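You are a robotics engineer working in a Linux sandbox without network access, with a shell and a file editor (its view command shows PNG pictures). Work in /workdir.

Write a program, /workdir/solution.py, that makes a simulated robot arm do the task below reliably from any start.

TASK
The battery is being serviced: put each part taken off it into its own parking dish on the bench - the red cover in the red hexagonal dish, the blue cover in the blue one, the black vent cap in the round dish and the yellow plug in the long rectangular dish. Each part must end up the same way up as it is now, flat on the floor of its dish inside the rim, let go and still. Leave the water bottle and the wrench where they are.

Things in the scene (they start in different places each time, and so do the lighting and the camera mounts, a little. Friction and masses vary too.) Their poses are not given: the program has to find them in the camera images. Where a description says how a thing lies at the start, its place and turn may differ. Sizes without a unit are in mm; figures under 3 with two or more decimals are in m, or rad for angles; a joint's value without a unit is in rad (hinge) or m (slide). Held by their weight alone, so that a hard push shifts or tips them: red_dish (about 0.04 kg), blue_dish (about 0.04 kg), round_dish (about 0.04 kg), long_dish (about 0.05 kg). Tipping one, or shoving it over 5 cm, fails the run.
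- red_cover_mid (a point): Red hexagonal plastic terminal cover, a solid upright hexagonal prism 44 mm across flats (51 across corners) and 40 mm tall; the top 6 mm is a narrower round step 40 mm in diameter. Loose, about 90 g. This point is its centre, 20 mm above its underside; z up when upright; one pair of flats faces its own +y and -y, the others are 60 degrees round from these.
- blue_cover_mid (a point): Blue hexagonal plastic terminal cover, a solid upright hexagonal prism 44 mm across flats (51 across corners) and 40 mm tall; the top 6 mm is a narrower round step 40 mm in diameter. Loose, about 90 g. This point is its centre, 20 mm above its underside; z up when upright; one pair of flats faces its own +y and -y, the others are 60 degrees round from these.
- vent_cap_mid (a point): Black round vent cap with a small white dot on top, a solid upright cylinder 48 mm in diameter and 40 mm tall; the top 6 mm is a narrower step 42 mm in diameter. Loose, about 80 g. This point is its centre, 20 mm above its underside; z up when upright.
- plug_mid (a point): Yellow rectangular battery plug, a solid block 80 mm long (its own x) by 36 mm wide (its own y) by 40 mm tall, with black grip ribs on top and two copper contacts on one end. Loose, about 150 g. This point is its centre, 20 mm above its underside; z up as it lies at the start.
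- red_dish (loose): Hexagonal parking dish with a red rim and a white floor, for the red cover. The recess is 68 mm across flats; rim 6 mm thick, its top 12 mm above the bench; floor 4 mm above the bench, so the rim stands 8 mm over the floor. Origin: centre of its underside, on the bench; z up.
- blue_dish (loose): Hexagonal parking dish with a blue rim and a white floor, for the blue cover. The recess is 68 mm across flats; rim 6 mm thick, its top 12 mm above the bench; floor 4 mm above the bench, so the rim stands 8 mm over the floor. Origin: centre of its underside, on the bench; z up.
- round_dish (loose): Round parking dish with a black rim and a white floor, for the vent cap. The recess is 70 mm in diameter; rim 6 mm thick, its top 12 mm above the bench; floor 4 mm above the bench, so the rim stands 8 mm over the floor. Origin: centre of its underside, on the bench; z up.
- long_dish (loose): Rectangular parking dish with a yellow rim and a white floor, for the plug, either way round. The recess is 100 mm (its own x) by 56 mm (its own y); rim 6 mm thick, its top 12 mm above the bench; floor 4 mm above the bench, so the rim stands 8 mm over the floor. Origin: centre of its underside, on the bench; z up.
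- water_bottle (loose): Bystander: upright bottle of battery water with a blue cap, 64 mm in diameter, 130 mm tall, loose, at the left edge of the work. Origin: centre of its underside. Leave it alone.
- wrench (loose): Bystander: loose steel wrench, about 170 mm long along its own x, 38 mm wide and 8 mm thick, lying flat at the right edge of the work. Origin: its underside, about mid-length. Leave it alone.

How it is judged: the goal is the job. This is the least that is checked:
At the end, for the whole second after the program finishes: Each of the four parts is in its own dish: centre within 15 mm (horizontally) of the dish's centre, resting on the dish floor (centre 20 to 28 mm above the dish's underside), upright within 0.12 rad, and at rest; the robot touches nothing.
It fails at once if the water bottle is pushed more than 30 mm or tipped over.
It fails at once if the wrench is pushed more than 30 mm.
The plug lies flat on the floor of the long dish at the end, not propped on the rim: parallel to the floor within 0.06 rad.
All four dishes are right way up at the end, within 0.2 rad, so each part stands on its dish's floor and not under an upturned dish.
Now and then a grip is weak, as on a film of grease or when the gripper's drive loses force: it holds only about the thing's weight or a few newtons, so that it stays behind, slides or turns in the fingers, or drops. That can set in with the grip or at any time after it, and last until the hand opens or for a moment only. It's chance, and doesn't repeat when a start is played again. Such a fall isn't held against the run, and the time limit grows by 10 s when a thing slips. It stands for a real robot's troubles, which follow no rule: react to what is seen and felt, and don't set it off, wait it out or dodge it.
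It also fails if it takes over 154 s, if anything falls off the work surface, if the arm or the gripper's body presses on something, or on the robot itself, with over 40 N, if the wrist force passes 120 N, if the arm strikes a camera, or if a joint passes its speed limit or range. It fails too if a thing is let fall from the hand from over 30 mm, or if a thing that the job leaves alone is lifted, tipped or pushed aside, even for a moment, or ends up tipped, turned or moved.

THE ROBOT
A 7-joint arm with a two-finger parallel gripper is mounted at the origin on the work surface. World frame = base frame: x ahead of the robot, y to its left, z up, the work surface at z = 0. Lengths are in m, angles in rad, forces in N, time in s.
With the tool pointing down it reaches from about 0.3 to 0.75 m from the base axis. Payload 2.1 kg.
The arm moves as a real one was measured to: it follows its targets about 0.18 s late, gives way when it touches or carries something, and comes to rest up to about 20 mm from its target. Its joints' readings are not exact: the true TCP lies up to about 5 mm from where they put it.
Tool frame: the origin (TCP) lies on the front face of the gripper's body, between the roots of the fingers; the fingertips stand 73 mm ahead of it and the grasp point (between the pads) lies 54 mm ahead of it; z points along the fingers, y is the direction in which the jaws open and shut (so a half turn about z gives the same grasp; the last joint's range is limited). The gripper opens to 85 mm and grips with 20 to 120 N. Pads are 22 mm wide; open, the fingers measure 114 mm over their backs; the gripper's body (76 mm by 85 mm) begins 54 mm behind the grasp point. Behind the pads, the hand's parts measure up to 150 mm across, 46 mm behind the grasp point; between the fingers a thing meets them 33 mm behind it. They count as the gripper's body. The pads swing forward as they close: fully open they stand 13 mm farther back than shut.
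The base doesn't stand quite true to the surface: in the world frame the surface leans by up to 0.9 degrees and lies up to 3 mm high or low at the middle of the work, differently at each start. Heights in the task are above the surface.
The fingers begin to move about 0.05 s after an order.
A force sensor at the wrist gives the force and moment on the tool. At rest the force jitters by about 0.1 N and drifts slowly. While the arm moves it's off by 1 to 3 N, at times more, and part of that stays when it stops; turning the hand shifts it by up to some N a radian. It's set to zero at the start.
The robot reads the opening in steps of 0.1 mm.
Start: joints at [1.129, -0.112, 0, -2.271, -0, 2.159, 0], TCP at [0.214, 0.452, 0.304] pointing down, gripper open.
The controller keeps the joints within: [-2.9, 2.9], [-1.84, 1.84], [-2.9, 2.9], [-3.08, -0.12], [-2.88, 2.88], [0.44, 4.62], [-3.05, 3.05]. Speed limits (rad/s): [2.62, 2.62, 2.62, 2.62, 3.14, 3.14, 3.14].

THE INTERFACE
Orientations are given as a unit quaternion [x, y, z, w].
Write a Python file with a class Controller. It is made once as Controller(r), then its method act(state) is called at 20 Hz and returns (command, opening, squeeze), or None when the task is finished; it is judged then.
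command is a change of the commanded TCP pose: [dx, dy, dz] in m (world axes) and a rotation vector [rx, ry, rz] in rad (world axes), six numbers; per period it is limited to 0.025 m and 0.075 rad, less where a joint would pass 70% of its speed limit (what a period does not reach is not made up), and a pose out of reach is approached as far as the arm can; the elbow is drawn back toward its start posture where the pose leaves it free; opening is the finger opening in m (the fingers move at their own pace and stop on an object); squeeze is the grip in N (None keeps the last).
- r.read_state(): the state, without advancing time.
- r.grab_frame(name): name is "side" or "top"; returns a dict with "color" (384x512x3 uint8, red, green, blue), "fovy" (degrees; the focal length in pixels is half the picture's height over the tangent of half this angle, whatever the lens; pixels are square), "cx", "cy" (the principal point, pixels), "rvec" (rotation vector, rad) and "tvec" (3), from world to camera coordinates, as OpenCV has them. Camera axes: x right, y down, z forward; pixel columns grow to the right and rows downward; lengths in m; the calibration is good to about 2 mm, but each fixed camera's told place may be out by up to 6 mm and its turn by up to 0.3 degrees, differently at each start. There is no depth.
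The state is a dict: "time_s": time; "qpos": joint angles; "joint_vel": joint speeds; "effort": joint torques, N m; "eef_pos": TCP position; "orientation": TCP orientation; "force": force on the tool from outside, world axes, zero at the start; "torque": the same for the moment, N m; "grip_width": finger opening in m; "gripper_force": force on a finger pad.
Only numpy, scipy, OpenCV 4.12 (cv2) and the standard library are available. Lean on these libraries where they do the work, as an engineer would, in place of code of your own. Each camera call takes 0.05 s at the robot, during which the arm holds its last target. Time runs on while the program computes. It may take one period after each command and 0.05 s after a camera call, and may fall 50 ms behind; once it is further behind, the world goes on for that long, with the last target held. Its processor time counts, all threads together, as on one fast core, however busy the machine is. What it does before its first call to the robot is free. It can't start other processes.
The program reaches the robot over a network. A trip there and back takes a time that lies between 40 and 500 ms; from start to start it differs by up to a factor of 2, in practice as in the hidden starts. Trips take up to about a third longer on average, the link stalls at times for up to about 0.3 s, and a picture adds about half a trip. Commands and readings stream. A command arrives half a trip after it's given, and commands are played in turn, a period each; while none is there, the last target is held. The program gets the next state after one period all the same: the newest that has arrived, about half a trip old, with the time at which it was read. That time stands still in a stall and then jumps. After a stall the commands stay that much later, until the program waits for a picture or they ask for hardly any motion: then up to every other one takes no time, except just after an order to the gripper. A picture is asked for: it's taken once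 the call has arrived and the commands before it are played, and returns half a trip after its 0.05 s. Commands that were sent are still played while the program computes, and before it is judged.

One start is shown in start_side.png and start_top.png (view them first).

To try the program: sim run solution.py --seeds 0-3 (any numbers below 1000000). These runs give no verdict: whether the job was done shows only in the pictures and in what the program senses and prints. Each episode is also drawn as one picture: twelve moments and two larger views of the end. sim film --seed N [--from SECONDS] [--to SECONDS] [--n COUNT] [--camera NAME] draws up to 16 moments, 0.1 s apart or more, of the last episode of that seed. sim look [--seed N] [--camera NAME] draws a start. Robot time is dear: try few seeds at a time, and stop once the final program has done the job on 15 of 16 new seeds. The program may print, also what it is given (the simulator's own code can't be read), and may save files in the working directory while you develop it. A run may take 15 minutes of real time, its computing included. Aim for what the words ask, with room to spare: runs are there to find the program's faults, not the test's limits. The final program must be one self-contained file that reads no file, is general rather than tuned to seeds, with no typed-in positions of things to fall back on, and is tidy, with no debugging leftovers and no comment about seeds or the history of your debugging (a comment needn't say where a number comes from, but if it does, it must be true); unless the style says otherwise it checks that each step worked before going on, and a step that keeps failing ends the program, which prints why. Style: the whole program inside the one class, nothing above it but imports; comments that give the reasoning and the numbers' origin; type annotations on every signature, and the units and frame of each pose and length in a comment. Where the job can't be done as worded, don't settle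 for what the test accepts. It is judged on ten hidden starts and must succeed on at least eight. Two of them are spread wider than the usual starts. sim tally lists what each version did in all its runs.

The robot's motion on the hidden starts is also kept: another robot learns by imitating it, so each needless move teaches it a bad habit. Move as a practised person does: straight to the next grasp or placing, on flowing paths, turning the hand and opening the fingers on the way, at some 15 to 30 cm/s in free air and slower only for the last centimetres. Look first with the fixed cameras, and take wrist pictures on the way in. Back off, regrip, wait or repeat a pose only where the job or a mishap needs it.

View /workdir/start_side.png

View /workdir/start_top.png

```bash
cd /workdir; ls -la; sim --help; sim run --help; sim look --help; sim film --help; nproc; python3 -V
```

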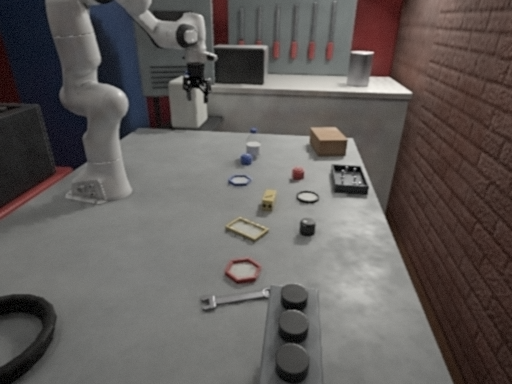

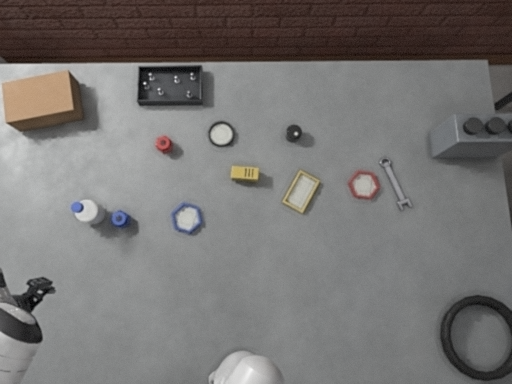

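```text
total 512
drwxr-xr-x  3 agent agent   4096 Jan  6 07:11 .
drwxr-xr-x 23 root  root    4096 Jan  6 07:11 ..
drwxr-xr-x  2 agent agent   4096 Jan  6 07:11 pics
-rw-r--r--  1 agent agent 261906 Jan  1  1970 start_side.png
-rw-r--r--  1 agent agent 249371 Jan  1  1970 start_top.png
usage: sim [-h] {run,look,film,tally} ...

positional arguments:
  {run,look,film,tally}

options:
  -h, --help            show this help message and exit
usage: sim run [-h] [--seeds SEEDS] [--film] program

positional arguments:
  program

options:
  -h, --help     show this help message and exit
  --seeds SEEDS
  --film
usage: sim look [-h] [--seed SEED] [--camera CAMERA]

options:
  -h, --help       show this help message and exit
  --seed SEED
  --camera CAMERA
usage: sim film [-h] [--seed SEED] [--from START] [--to STOP] [--n N]
                [--camera CAMERA]

options:
  -h, --help       show this help message and exit
  --seed SEED
  --from START
  --to STOP
  --n N
  --camera CAMERA
4
Python 3.13.15
```

```bash
cd /workdir; for s in 0 1 2; do sim look --seed $s; done; ls -la pics; python3 -c "import cv2,scipy,numpy;print(cv2.__version__,scipy.__version__,numpy.__version__)"; pip list 2>/dev/null; sim tally
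```

```text
picture: /workdir/pics/look_1.png
picture: /workdir/pics/look_2.png
picture: /workdir/pics/look_3.png
total 756
drwxr-xr-x 2 agent agent   4096 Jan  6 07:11 .
drwxr-xr-x 3 agent agent   4096 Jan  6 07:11 ..
-rw-r--r-- 1 agent agent 251564 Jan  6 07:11 look_1.png
-rw-r--r-- 1 agent agent 252187 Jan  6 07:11 look_2.png
-rw-r--r-- 1 agent agent 255632 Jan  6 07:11 look_3.png
4.12.0 1.16.1 2.3.5
no runs yet
```

```bash
cd /workdir; mkdir -p dev; for s in 0 1 2 3 4 5 6 7 8; do sim look --seed $s --camera top; done; python3 -c "
import cv2,numpy as np
im=[cv2.imread(f'pics/look_{i}.png') for i in range(4,13)]
print(im[0].shape)
cv2.imwrite('dev/m.png',np.vstack([np.hstack(im[i*3:i*3+3]) for i in range(3)]))
im=[cv2.imread(f'pics/look_{i}.png') for i in range(1,4)]
cv2.imwrite('dev/m2.png',np.hstack(im))
"
```

View /workdir/dev/m.png

View /workdir/dev/m2.png

```text
picture: /workdir/pics/look_4.png
picture: /workdir/pics/look_5.png
picture: /workdir/pics/look_6.png
picture: /workdir/pics/look_7.png
picture: /workdir/pics/look_8.png
picture: /workdir/pics/look_9.png
picture: /workdir/pics/look_10.png
picture: /workdir/pics/look_11.png
picture: /workdir/pics/look_12.png
(384, 512, 3)
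```

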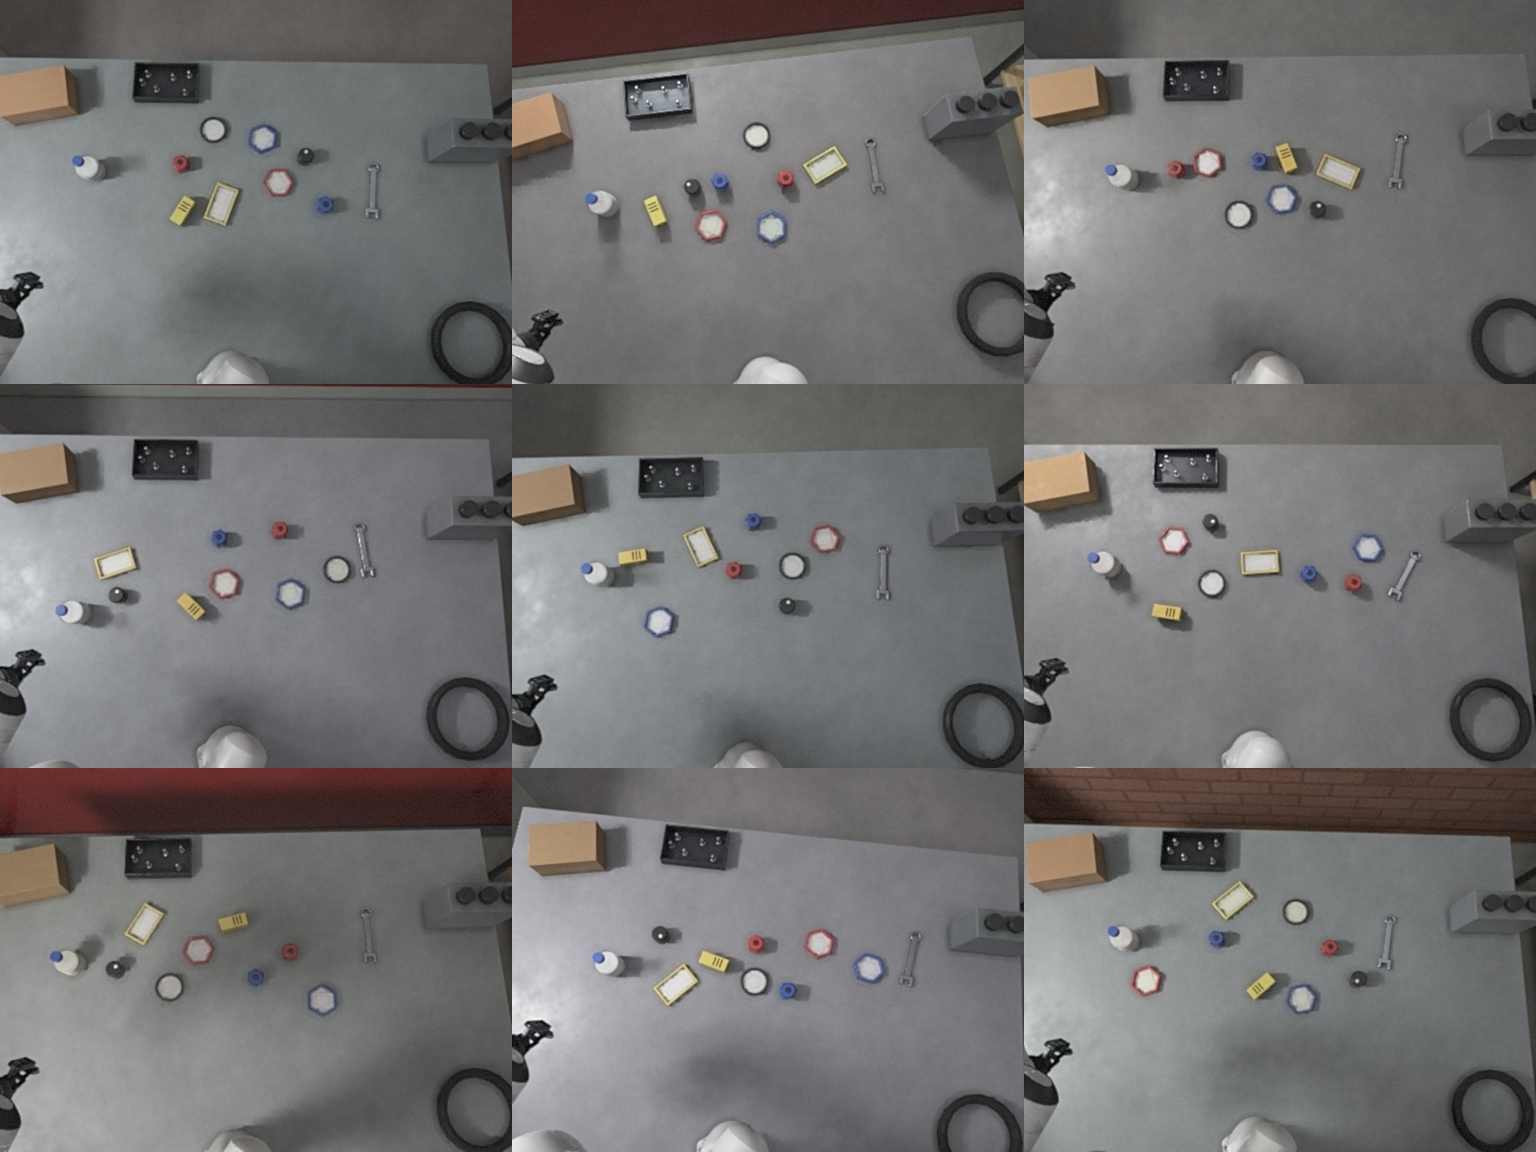

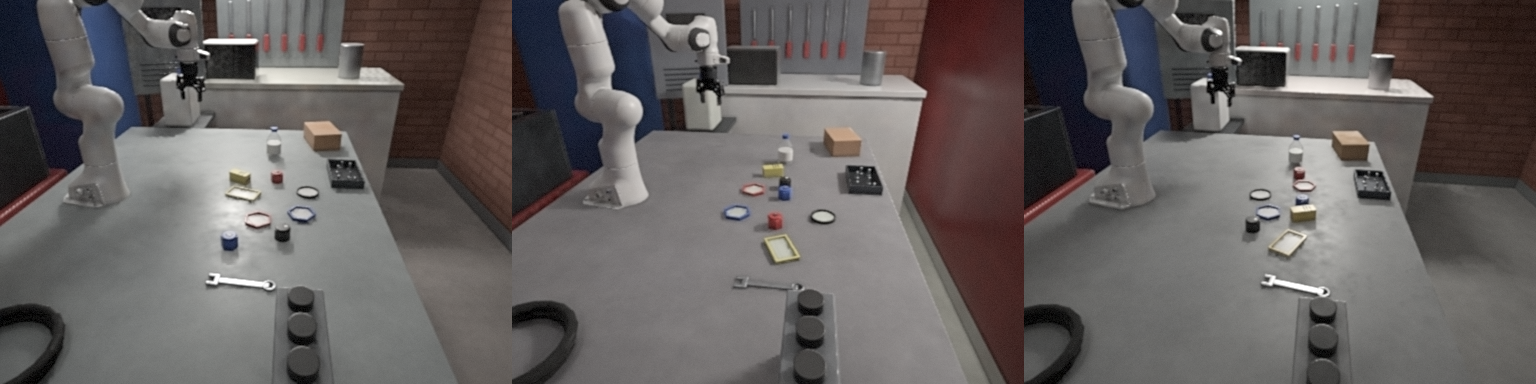

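```bash
cd /workdir; cat > dev/probe.py <<'E'
import numpy as np, pickle, time, hashlib
class Controller:
    def __init__(s,r):
        s.r=r
    def act(s,st):
        fr=[s.r.grab_frame(n) for n in ("top","side","top")]
        import glob
        n=hashlib.md5(fr[0]['tvec'].tobytes() if hasattr(fr[0]['tvec'],'tobytes') else str(fr[0]['tvec']).encode()).hexdigest()[:6]
        pickle.dump((fr,st),open(f'/workdir/dev/f_{n}.pkl','wb'))
        print(n,st,s.r.read_state()['time_s'],[{k:v for k,v in f.items() if k!='color'} for f in fr[:2]])
        return None
E
sim run dev/probe.py --seeds 0-11; ls dev
```

```text
seed 0: ran (2.54 s)
  peaks (forces smoothed over 0.04 s; joint_speed as a share of its limit): {'wrist_N': 0.04, 'joint_speed': 0.0}
  printed:
    aa06df {'time_s': 0.0, 'qpos': array([ 1.12899897e+00, -1.08699177e-01,  2.07912614e-06, -2.27173583e+00,
           -1.21610819e-07,  2.15915633e+00,  2.15408693e-06]), 'joint_vel': array([-0.00090041, -0.00030402, -0.00050301,  0.00023685,  0.00062365,
            0.00144034, -0.00016393]), 'effort': array([-1.07529295e-01, -2.74616439e+01, -2.18238947e-01,  2.32199280e+01,
            6.59083739e-01,  2.50869821e+00,  2.21537691e-02]), 'eef_pos': array([0.2136019 , 0.4516129 , 0.30203778]), 'orientation': array([ 0.84485489,  0.534992  , -0.00163907,  0.00103811]), 'force': array([0., 0., 0.]), 'torque': array([-0.00203113, -0.00131381, -0.00305514]), 'gripper_force': 0.0, 'grip_width': 0.085351} 1.1 [{'fovy': 51.27679144146311, 'cx': 246.38886928630822, 'cy': 188.37863458172228, 'rvec': array([ 2.12595592, -2.10451761,  0.19774326]), 'tvec': array([-0.04140563,  0.52091177,  1.10260679])}, {'fovy': 57.91523111974189, 'cx': 252.86555274283592, 'cy': 193.62558284656262, 'rvec': array([ 2.05336   ,  0.08991286, -0.07140098]), 'tvec': array([-0.51764103,  0.00746937,  1.25458184])}]
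seed 1: ran (2.07 s)
  peaks (forces smoothed over 0.04 s; joint_speed as a share of its limit): {'wrist_N': 0.05, 'joint_speed': 0.0}
  printed:
    24f1e8 {'time_s': 0.0, 'qpos': array([ 1.12900019e+00, -1.08704313e-01,  3.29350245e-07, -2.27173937e+00,
            1.89424724e-07,  2.15916104e+00, -5.62694227e-07]), 'joint_vel': array([-0.00068605, -0.00012577,  0.00096237,  0.00095834,  0.00078186,
            0.0005014 ,  0.00052012]), 'effort': array([-3.05802374e-01, -2.71047439e+01, -4.37019265e-01,  2.33428002e+01,
            6.66578191e-01,  2.53813291e+00,  2.15634563e-02]), 'eef_pos': array([0.21360204, 0.4516127 , 0.30203916]), 'orientation': array([ 0.84485436,  0.53499286, -0.00163653,  0.00103623]), 'force': array([0., 0., 0.]), 'torque': array([ 0.00301484, -0.00689782,  0.00204079]), 'gripper_force': 0.0, 'grip_width': 0.085351} 0.6917 [{'fovy': 51.27679144146311, 'cx': 246.38886928630822, 'cy': 188.37863458172228, 'rvec': array([ 1.98862541, -2.25803408,  0.2161864 ]), 'tvec': array([0.02312434, 0.52545982, 1.08433066])}, {'fovy': 57.91523111974189, 'cx': 252.86555274283592, 'cy': 193.62558284656262, 'rvec': array([ 2.04395979,  0.11851556, -0.09963871]), 'tvec': array([-0.50041065,  0.01440711,  1.2714437 ])}]
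seed 2: ran (2.52 s)
  peaks (forces smoothed over 0.04 s; joint_speed as a share of its limit): {'wrist_N': 0.03, 'joint_speed': 0.0}
  printed:
    e28c2e {'time_s': 0.0, 'qpos': array([ 1.12900187e+00, -1.08696577e-01,  1.11206627e-06, -2.27173520e+00,
           -1.19678133e-06,  2.15915882e+00,  4.00901326e-07]), 'joint_vel': array([ 5.54841184e-04,  3.26891735e-05,  2.75305872e-04, -8.56054659e-04,
            2.82470577e-04,  5.72775211e-04, -8.87847002e-05]), 'effort': array([-5.87178916e-02, -2.75415947e+01, -1.68270047e-01,  2.31920247e+01,
            6.59390648e-01,  2.50256066e+00,  1.77169674e-02]), 'eef_pos': array([0.21360142, 0.45161385, 0.30203698]), 'orientation': array([ 0.84485375,  0.53499382, -0.00163864,  0.00103831]), 'force': array([0., 0., 0.]), 'torque': array([ 0.00075928,  0.0039612 , -0.00215742]), 'gripper_force': 0.0, 'grip_width': 0.085351} 1.0833 [{'fovy': 51.27679144146311, 'cx': 246.38886928630822, 'cy': 188.37863458172228, 'rvec': array([ 2.09675773, -2.10032521,  0.16520016]), 'tvec': array([-0.01000861,  0.51501504,  1.08251166])}, {'fovy': 57.91523111974189, 'cx': 252.86555274283592, 'cy': 193.62558284656262, 'rvec': array([ 2.0301177 ,  0.13386026, -0.04388216]), 'tvec': array([-0.51941522,  0.01214763,  1.24722452])}]
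seed 3: ran (2.5 s)
  peaks (forces smoothed over 0.04 s; joint_speed as a share of its limit): {'wrist_N': 0.05, 'joint_speed': 0.0}
  printed:
    a2d6ef {'time_s': 0.0, 'qpos': array([ 1.12900069e+00, -1.08694668e-01, -1.52089824e-07, -2.27173233e+00,
            2.21980520e-06,  2.15915660e+00,  7.83517062e-07]), 'joint_vel': array([ 8.35411182e-05,  1.22432161e-04, -1.05488381e-04, -3.18782029e-04,
           -1.67707013e-04, -1.27662536e-04, -2.38759885e-04]), 'effort': array([ 3.11528284e-01, -2.75315557e+01,  2.35457793e-01,  2.31892553e+01,
            6.63747431e-01,  2.50479254e+00,  2.27027236e-02]), 'eef_pos': array([0.21360234, 0.45161396, 0.30203713]), 'orientation': array([ 0.84485501,  0.53499182, -0.00163996,  0.00103738]), 'force': array([0., 0., 0.]), 'torque': array([-0.00200651, -0.00278941, -0.00426549]), 'gripper_force': 0.0, 'grip_width': 0.085351} 1.0833 [{'fovy': 51.27679144146311, 'cx': 246.38886928630822, 'cy': 188.37863458172228, 'rvec': array([ 2.14402267, -2.11382259,  0.1703742 ]), 'tvec': array([-0.04869501,  0.50116554,  1.12224118])}, {'fovy': 57.91523111974189, 'cx': 252.86555274283592, 'cy': 193.62558284656262, 'rvec': array([ 2.05166223,  0.15070601, -0.05349523]), 'tvec': array([-0.51042254, -0.02148427,  1.24801965])}]
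seed 4: ran (2.36 s)
  peaks (forces smoothed over 0.04 s; joint_speed as a share of its limit): {'wrist_N': 0.04, 'joint_speed': 0.0}
  printed:
    741929 {'time_s': 0.0, 'qpos': array([ 1.12900060e+00, -1.08703589e-01,  5.71852918e-07, -2.27173615e+00,
            4.51558112e-07,  2.15916006e+00, -1.90239932e-06]), 'joint_vel': array([-2.95955791e-04, -3.54373330e-04, -1.40528219e-04,  5.01749160e-04,
            6.65374062e-04, -4.02612409e-05, -1.68108690e-04]), 'effort': array([-1.96600776e-01, -2.71104458e+01, -3.23786087e-01,  2.33402215e+01,
            6.63320472e-01,  2.54244294e+00,  1.59426934e-02]), 'eef_pos': array([0.21360211, 0.45161368, 0.30204016]), 'orientation': array([ 0.84485387,  0.53499364, -0.00163594,  0.00103575]), 'force': array([0., 0., 0.]), 'torque': array([ 0.0079228 , -0.00569049,  0.00850818]), 'gripper_force': 0.0, 'grip_width': 0.085351} 0.95 [{'fovy': 51.27679144146311, 'cx': 246.38886928630822, 'cy': 188.37863458172228, 'rvec': array([ 2.09468531, -2.15238074,  0.19874702]), 'tvec': array([-0.03088151,  0.54028349,  1.1092687 ])}, {'fovy': 57.91523111974189, 'cx': 252.86555274283592, 'cy': 193.62558284656262, 'rvec': array([ 2.07224447,  0.05983308, -0.07221427]), 'tvec': array([-0.53206822,  0.00891595,  1.23675392])}]
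seed 5: ran (2.4 s)
  peaks (forces smoothed over 0.04 s; joint_speed as a share of its limit): {'wrist_N': 0.03, 'joint_speed': 0.0}
  printed:
    233ddd {'time_s': 0.0, 'qpos': array([ 1.12900096e+00, -1.08698296e-01,  4.39346895e-07, -2.27173806e+00,
            8.20793163e-07,  2.15915502e+00, -2.34697743e-06]), 'joint_vel': array([-2.97427528e-04, -9.64775063e-04,  4.17526220e-04, -5.44984535e-05,
            5.54378539e-04, -1.26446253e-03, -8.96802512e-04]), 'effort': array([-1.53809035e-01, -2.75712291e+01, -2.71467479e-01,  2.31768233e+01,
            6.54957470e-01,  2.49959642e+00,  2.41415597e-02]), 'eef_pos': array([0.21360115, 0.45161204, 0.30203621]), 'orientation': array([ 0.84485373,  0.53499383, -0.0016412 ,  0.00103889]), 'force': array([0., 0., 0.]), 'torque': array([-0.00066957,  0.00179222,  0.00287295]), 'gripper_force': 0.0, 'grip_width': 0.085351} 1.0 [{'fovy': 51.27679144146311, 'cx': 246.38886928630822, 'cy': 188.37863458172228, 'rvec': array([ 2.11317793, -2.1291642 ,  0.19044727]), 'tvec': array([-0.04207442,  0.51644666,  1.11620034])}, {'fovy': 57.91523111974189, 'cx': 252.86555274283592, 'cy': 193.62558284656262, 'rvec': array([ 2.03640735,  0.11524185, -0.08679992]), 'tvec': array([-0.49576946,  0.02343738,  1.27391869])}]
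seed 6: ran (2.45 s)
  peaks (forces smoothed over 0.04 s; joint_speed as a share of its limit): {'wrist_N': 0.05, 'joint_speed': 0.0}
  printed:
    4c4786 {'time_s': 0.0, 'qpos': array([ 1.12899875e+00, -1.08704869e-01,  4.00798173e-07, -2.27173921e+00,
           -1.50569831e-06,  2.15916266e+00, -2.31720162e-07]), 'joint_vel': array([ 8.35636744e-05, -4.38916546e-04, -1.27026238e-04,  3.05095870e-04,
            7.00951402e-05,  1.10147057e-05,  4.64311383e-04]), 'effort': array([-2.95680049e-01, -2.72055020e+01, -4.31880532e-01,  2.33049939e+01,
            6.57662609e-01,  2.53107853e+00,  1.88250353e-02]), 'eef_pos': array([0.21360302, 0.45161269, 0.30203965]), 'orientation': array([ 0.84485456,  0.53499254, -0.00163516,  0.00103621]), 'force': array([0., 0., 0.]), 'torque': array([0.00348559, 0.00126844, 0.00161664]), 'gripper_force': 0.0, 'grip_width': 0.085351} 0.95 [{'fovy': 51.27679144146311, 'cx': 246.38886928630822, 'cy': 188.37863458172228, 'rvec': array([ 2.09487318, -2.13749224,  0.2236485 ]), 'tvec': array([-0.03371385,  0.53616405,  1.0778902 ])}, {'fovy': 57.91523111974189, 'cx': 252.86555274283592, 'cy': 193.62558284656262, 'rvec': array([ 2.05109639,  0.09902529, -0.07218296]), 'tvec': array([-0.52237625,  0.01083138,  1.2295466 ])}]
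seed 7: ran (2.35 s)
  peaks (forces smoothed over 0.04 s; joint_speed as a share of its limit): {'wrist_N': 0.03, 'joint_speed': 0.0}
  printed:
    f6ba34 {'time_s': 0.0, 'qpos': array([ 1.12899920e+00, -1.08695076e-01,  1.40973324e-07, -2.27173683e+00,
            7.35788538e-07,  2.15915370e+00, -2.05550091e-07]), 'joint_vel': array([ 4.95144407e-07, -1.56847834e-05,  5.29975884e-04, -4.31369562e-04,
            1.77011523e-04,  4.70834362e-04, -2.16110815e-04]), 'effort': array([ 3.81607391e-02, -2.76337325e+01, -7.33979052e-02,  2.31652531e+01,
            6.56505963e-01,  2.49046885e+00,  2.26808697e-02]), 'eef_pos': array([0.21360212, 0.45161165, 0.30203505]), 'orientation': array([ 0.84485484,  0.53499208, -0.00164258,  0.00103979]), 'force': array([0., 0., 0.]), 'torque': array([-0.00425476,  0.00284935,  0.00771908]), 'gripper_force': 0.0, 'grip_width': 0.085351} 0.9583 [{'fovy': 51.27679144146311, 'cx': 246.38886928630822, 'cy': 188.37863458172228, 'rvec': array([ 2.21005957, -1.97691708,  0.21573177]), 'tvec': array([-0.07647652,  0.51772684,  1.08233727])}, {'fovy': 57.91523111974189, 'cx': 252.86555274283592, 'cy': 193.62558284656262, 'rvec': array([ 2.04689223,  0.08465473, -0.07715148]), 'tvec': array([-0.50316947,  0.00610481,  1.25658598])}]
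seed 8: ran (2.19 s)
  peaks (forces smoothed over 0.04 s; joint_speed as a share of its limit): {'wrist_N': 0.05, 'joint_speed': 0.0}
  printed:
    98626c {'time_s': 0.0, 'qpos': array([ 1.12900031e+00, -1.08703581e-01, -1.69515799e-06, -2.27173657e+00,
            1.51899719e-06,  2.15916259e+00,  1.02938861e-06]), 'joint_vel': array([ 6.37325787e-05, -1.60939144e-04, -1.36348817e-04, -1.15586687e-04,
            1.89021617e-04, -3.59741991e-04, -7.48285009e-04]), 'effort': array([-1.16818592e-01, -2.71844315e+01, -2.42752376e-01,  2.33112181e+01,
            6.65771611e-01,  2.53151341e+00,  1.79359271e-02]), 'eef_pos': array([0.21360329, 0.45161354, 0.30204019]), 'orientation': array([ 0.84485549,  0.53499108, -0.00163535,  0.00103471]), 'force': array([0., 0., 0.]), 'torque': array([-0.00087153,  0.00468758, -0.00498536]), 'gripper_force': 0.0, 'grip_width': 0.085351} 0.8167 [{'fovy': 51.27679144146311, 'cx': 246.38886928630822, 'cy': 188.37863458172228, 'rvec': array([ 2.15266988, -2.10484246,  0.21261661]), 'tvec': array([-0.04487099,  0.5196826 ,  1.11922635])}, {'fovy': 57.91523111974189, 'cx': 252.86555274283592, 'cy': 193.62558284656262, 'rvec': array([ 2.05597877,  0.1325429 , -0.06211825]), 'tvec': array([-0.53304632, -0.00647719,  1.24334506])}]
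seed 9: ran (2.48 s)
  peaks (forces smoothed over 0.04 s; joint_speed as a share of its limit): {'wrist_N': 0.03, 'joint_speed': 0.0}
  printed:
    025404 {'time_s': 0.0, 'qpos': array([ 1.12900175e+00, -1.08705109e-01,  2.59435234e-06, -2.27173369e+00,
           -1.54473241e-06,  2.15916041e+00,  4.83764245e-07]), 'joint_vel': array([-2.08374139e-04, -2.91641502e-04, -1.43844359e-04, -4.46477299e-05,
           -4.73672352e-05, -7.83079436e-06, -3.96508588e-04]), 'effort': array([-2.02148624e-01, -2.70321253e+01, -3.19624575e-01,  2.33664163e+01,
            6.63598113e-01,  2.54025089e+00,  1.53305336e-02]), 'eef_pos': array([0.21360133, 0.45161514, 0.30204206]), 'orientation': array([ 0.84485336,  0.53499444, -0.0016336 ,  0.00103539]), 'force': array([0., 0., 0.]), 'torque': array([ 0.00165713,  0.00489875, -0.00028506]), 'gripper_force': 0.0, 'grip_width': 0.085351} 1.075 [{'fovy': 51.27679144146311, 'cx': 246.38886928630822, 'cy': 188.37863458172228, 'rvec': array([ 2.13492618, -2.1012034 ,  0.18817707]), 'tvec': array([-0.0305935 ,  0.53781726,  1.09900832])}, {'fovy': 57.91523111974189, 'cx': 252.86555274283592, 'cy': 193.62558284656262, 'rvec': array([ 2.06203753,  0.09009973, -0.0680158 ]), 'tvec': array([-0.52122365,  0.01650429,  1.23143453])}]
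seed 10: ran (2.39 s)
  peaks (forces smoothed over 0.04 s; joint_speed as a share of its limit): {'wrist_N': 0.05, 'joint_speed': 0.0}
  printed:
    d5c284 {'time_s': 0.0, 'qpos': array([ 1.12900027e+00, -1.08700362e-01,  3.23595907e-07, -2.27173741e+00,
            8.77485851e-07,  2.15916099e+00, -1.25345549e-06]), 'joint_vel': array([ 6.04638059e-04, -6.08377757e-04,  2.00828928e-04,  2.95330308e-04,
            8.96206557e-05, -5.88617532e-04, -4.75455679e-04]), 'effort': array([-3.17037417e-01, -2.72820380e+01, -4.56106494e-01,  2.32735021e+01,
            6.62608525e-01,  2.52447462e+00,  1.59805315e-02]), 'eef_pos': array([0.21360217, 0.45161326, 0.30203806]), 'orientation': array([ 0.84485425,  0.53499302, -0.00163754,  0.00103654]), 'force': array([0., 0., 0.]), 'torque': array([ 0.00485225, -0.00493716,  0.00395538]), 'gripper_force': 0.0, 'grip_width': 0.085351} 0.9083 [{'fovy': 51.27679144146311, 'cx': 246.38886928630822, 'cy': 188.37863458172228, 'rvec': array([ 2.20728074, -2.00493602,  0.17458839]), 'tvec': array([-0.05966301,  0.52128419,  1.10786079])}, {'fovy': 57.91523111974189, 'cx': 252.86555274283592, 'cy': 193.62558284656262, 'rvec': array([ 2.06424058,  0.125491  , -0.05369209]), 'tvec': array([-0.53299396, -0.02066051,  1.23251064])}]
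seed 11: ran (2.25 s)
  peaks (forces smoothed over 0.04 s; joint_speed as a share of its limit): {'wrist_N': 0.04, 'joint_speed': 0.0}
  printed:
    1a0d61 {'time_s': 0.0, 'qpos': array([ 1.12900180e+00, -1.08700308e-01, -1.44422908e-06, -2.27173799e+00,
            9.41242157e-07,  2.15916234e+00, -3.43533539e-08]), 'joint_vel': array([-6.91670210e-04, -1.16259089e-03, -2.41573137e-04,  8.68560343e-05,
            4.92919162e-05, -2.48555862e-04, -6.04709133e-04]), 'effort': array([ 1.93279446e-01, -2.72155057e+01,  9.15065099e-02,  2.33058109e+01,
            6.62315031e-01,  2.52271610e+00,  1.94904403e-02]), 'eef_pos': array([0.21360229, 0.45161329, 0.30203789]), 'orientation': array([ 0.84485465,  0.5349924 , -0.0016373 ,  0.00103624]), 'force': array([0., 0., 0.]), 'torque': array([ 0.00096205, -0.00722071, -0.00492695]), 'gripper_force': 0.0, 'grip_width': 0.085351} 0.825 [{'fovy': 51.27679144146311, 'cx': 246.38886928630822, 'cy': 188.37863458172228, 'rvec': array([ 2.12451258, -2.13153381,  0.16825866]), 'tvec': array([-0.01553518,  0.49779787,  1.12432771])}, {'fovy': 57.91523111974189, 'cx': 252.86555274283592, 'cy': 193.62558284656262, 'rvec': array([ 2.05638679,  0.09369679, -0.07501283]), 'tvec': array([-0.52465599,  0.01147324,  1.26956269])}]
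12 run
f_025404.pkl
f_1a0d61.pkl
f_233ddd.pkl
f_24f1e8.pkl
f_4c4786.pkl
f_741929.pkl
f_98626c.pkl
f_a2d6ef.pkl
f_aa06df.pkl
f_d5c284.pkl
f_e28c2e.pkl
f_f6ba34.pkl
m.png
m2.png
probe.py
```

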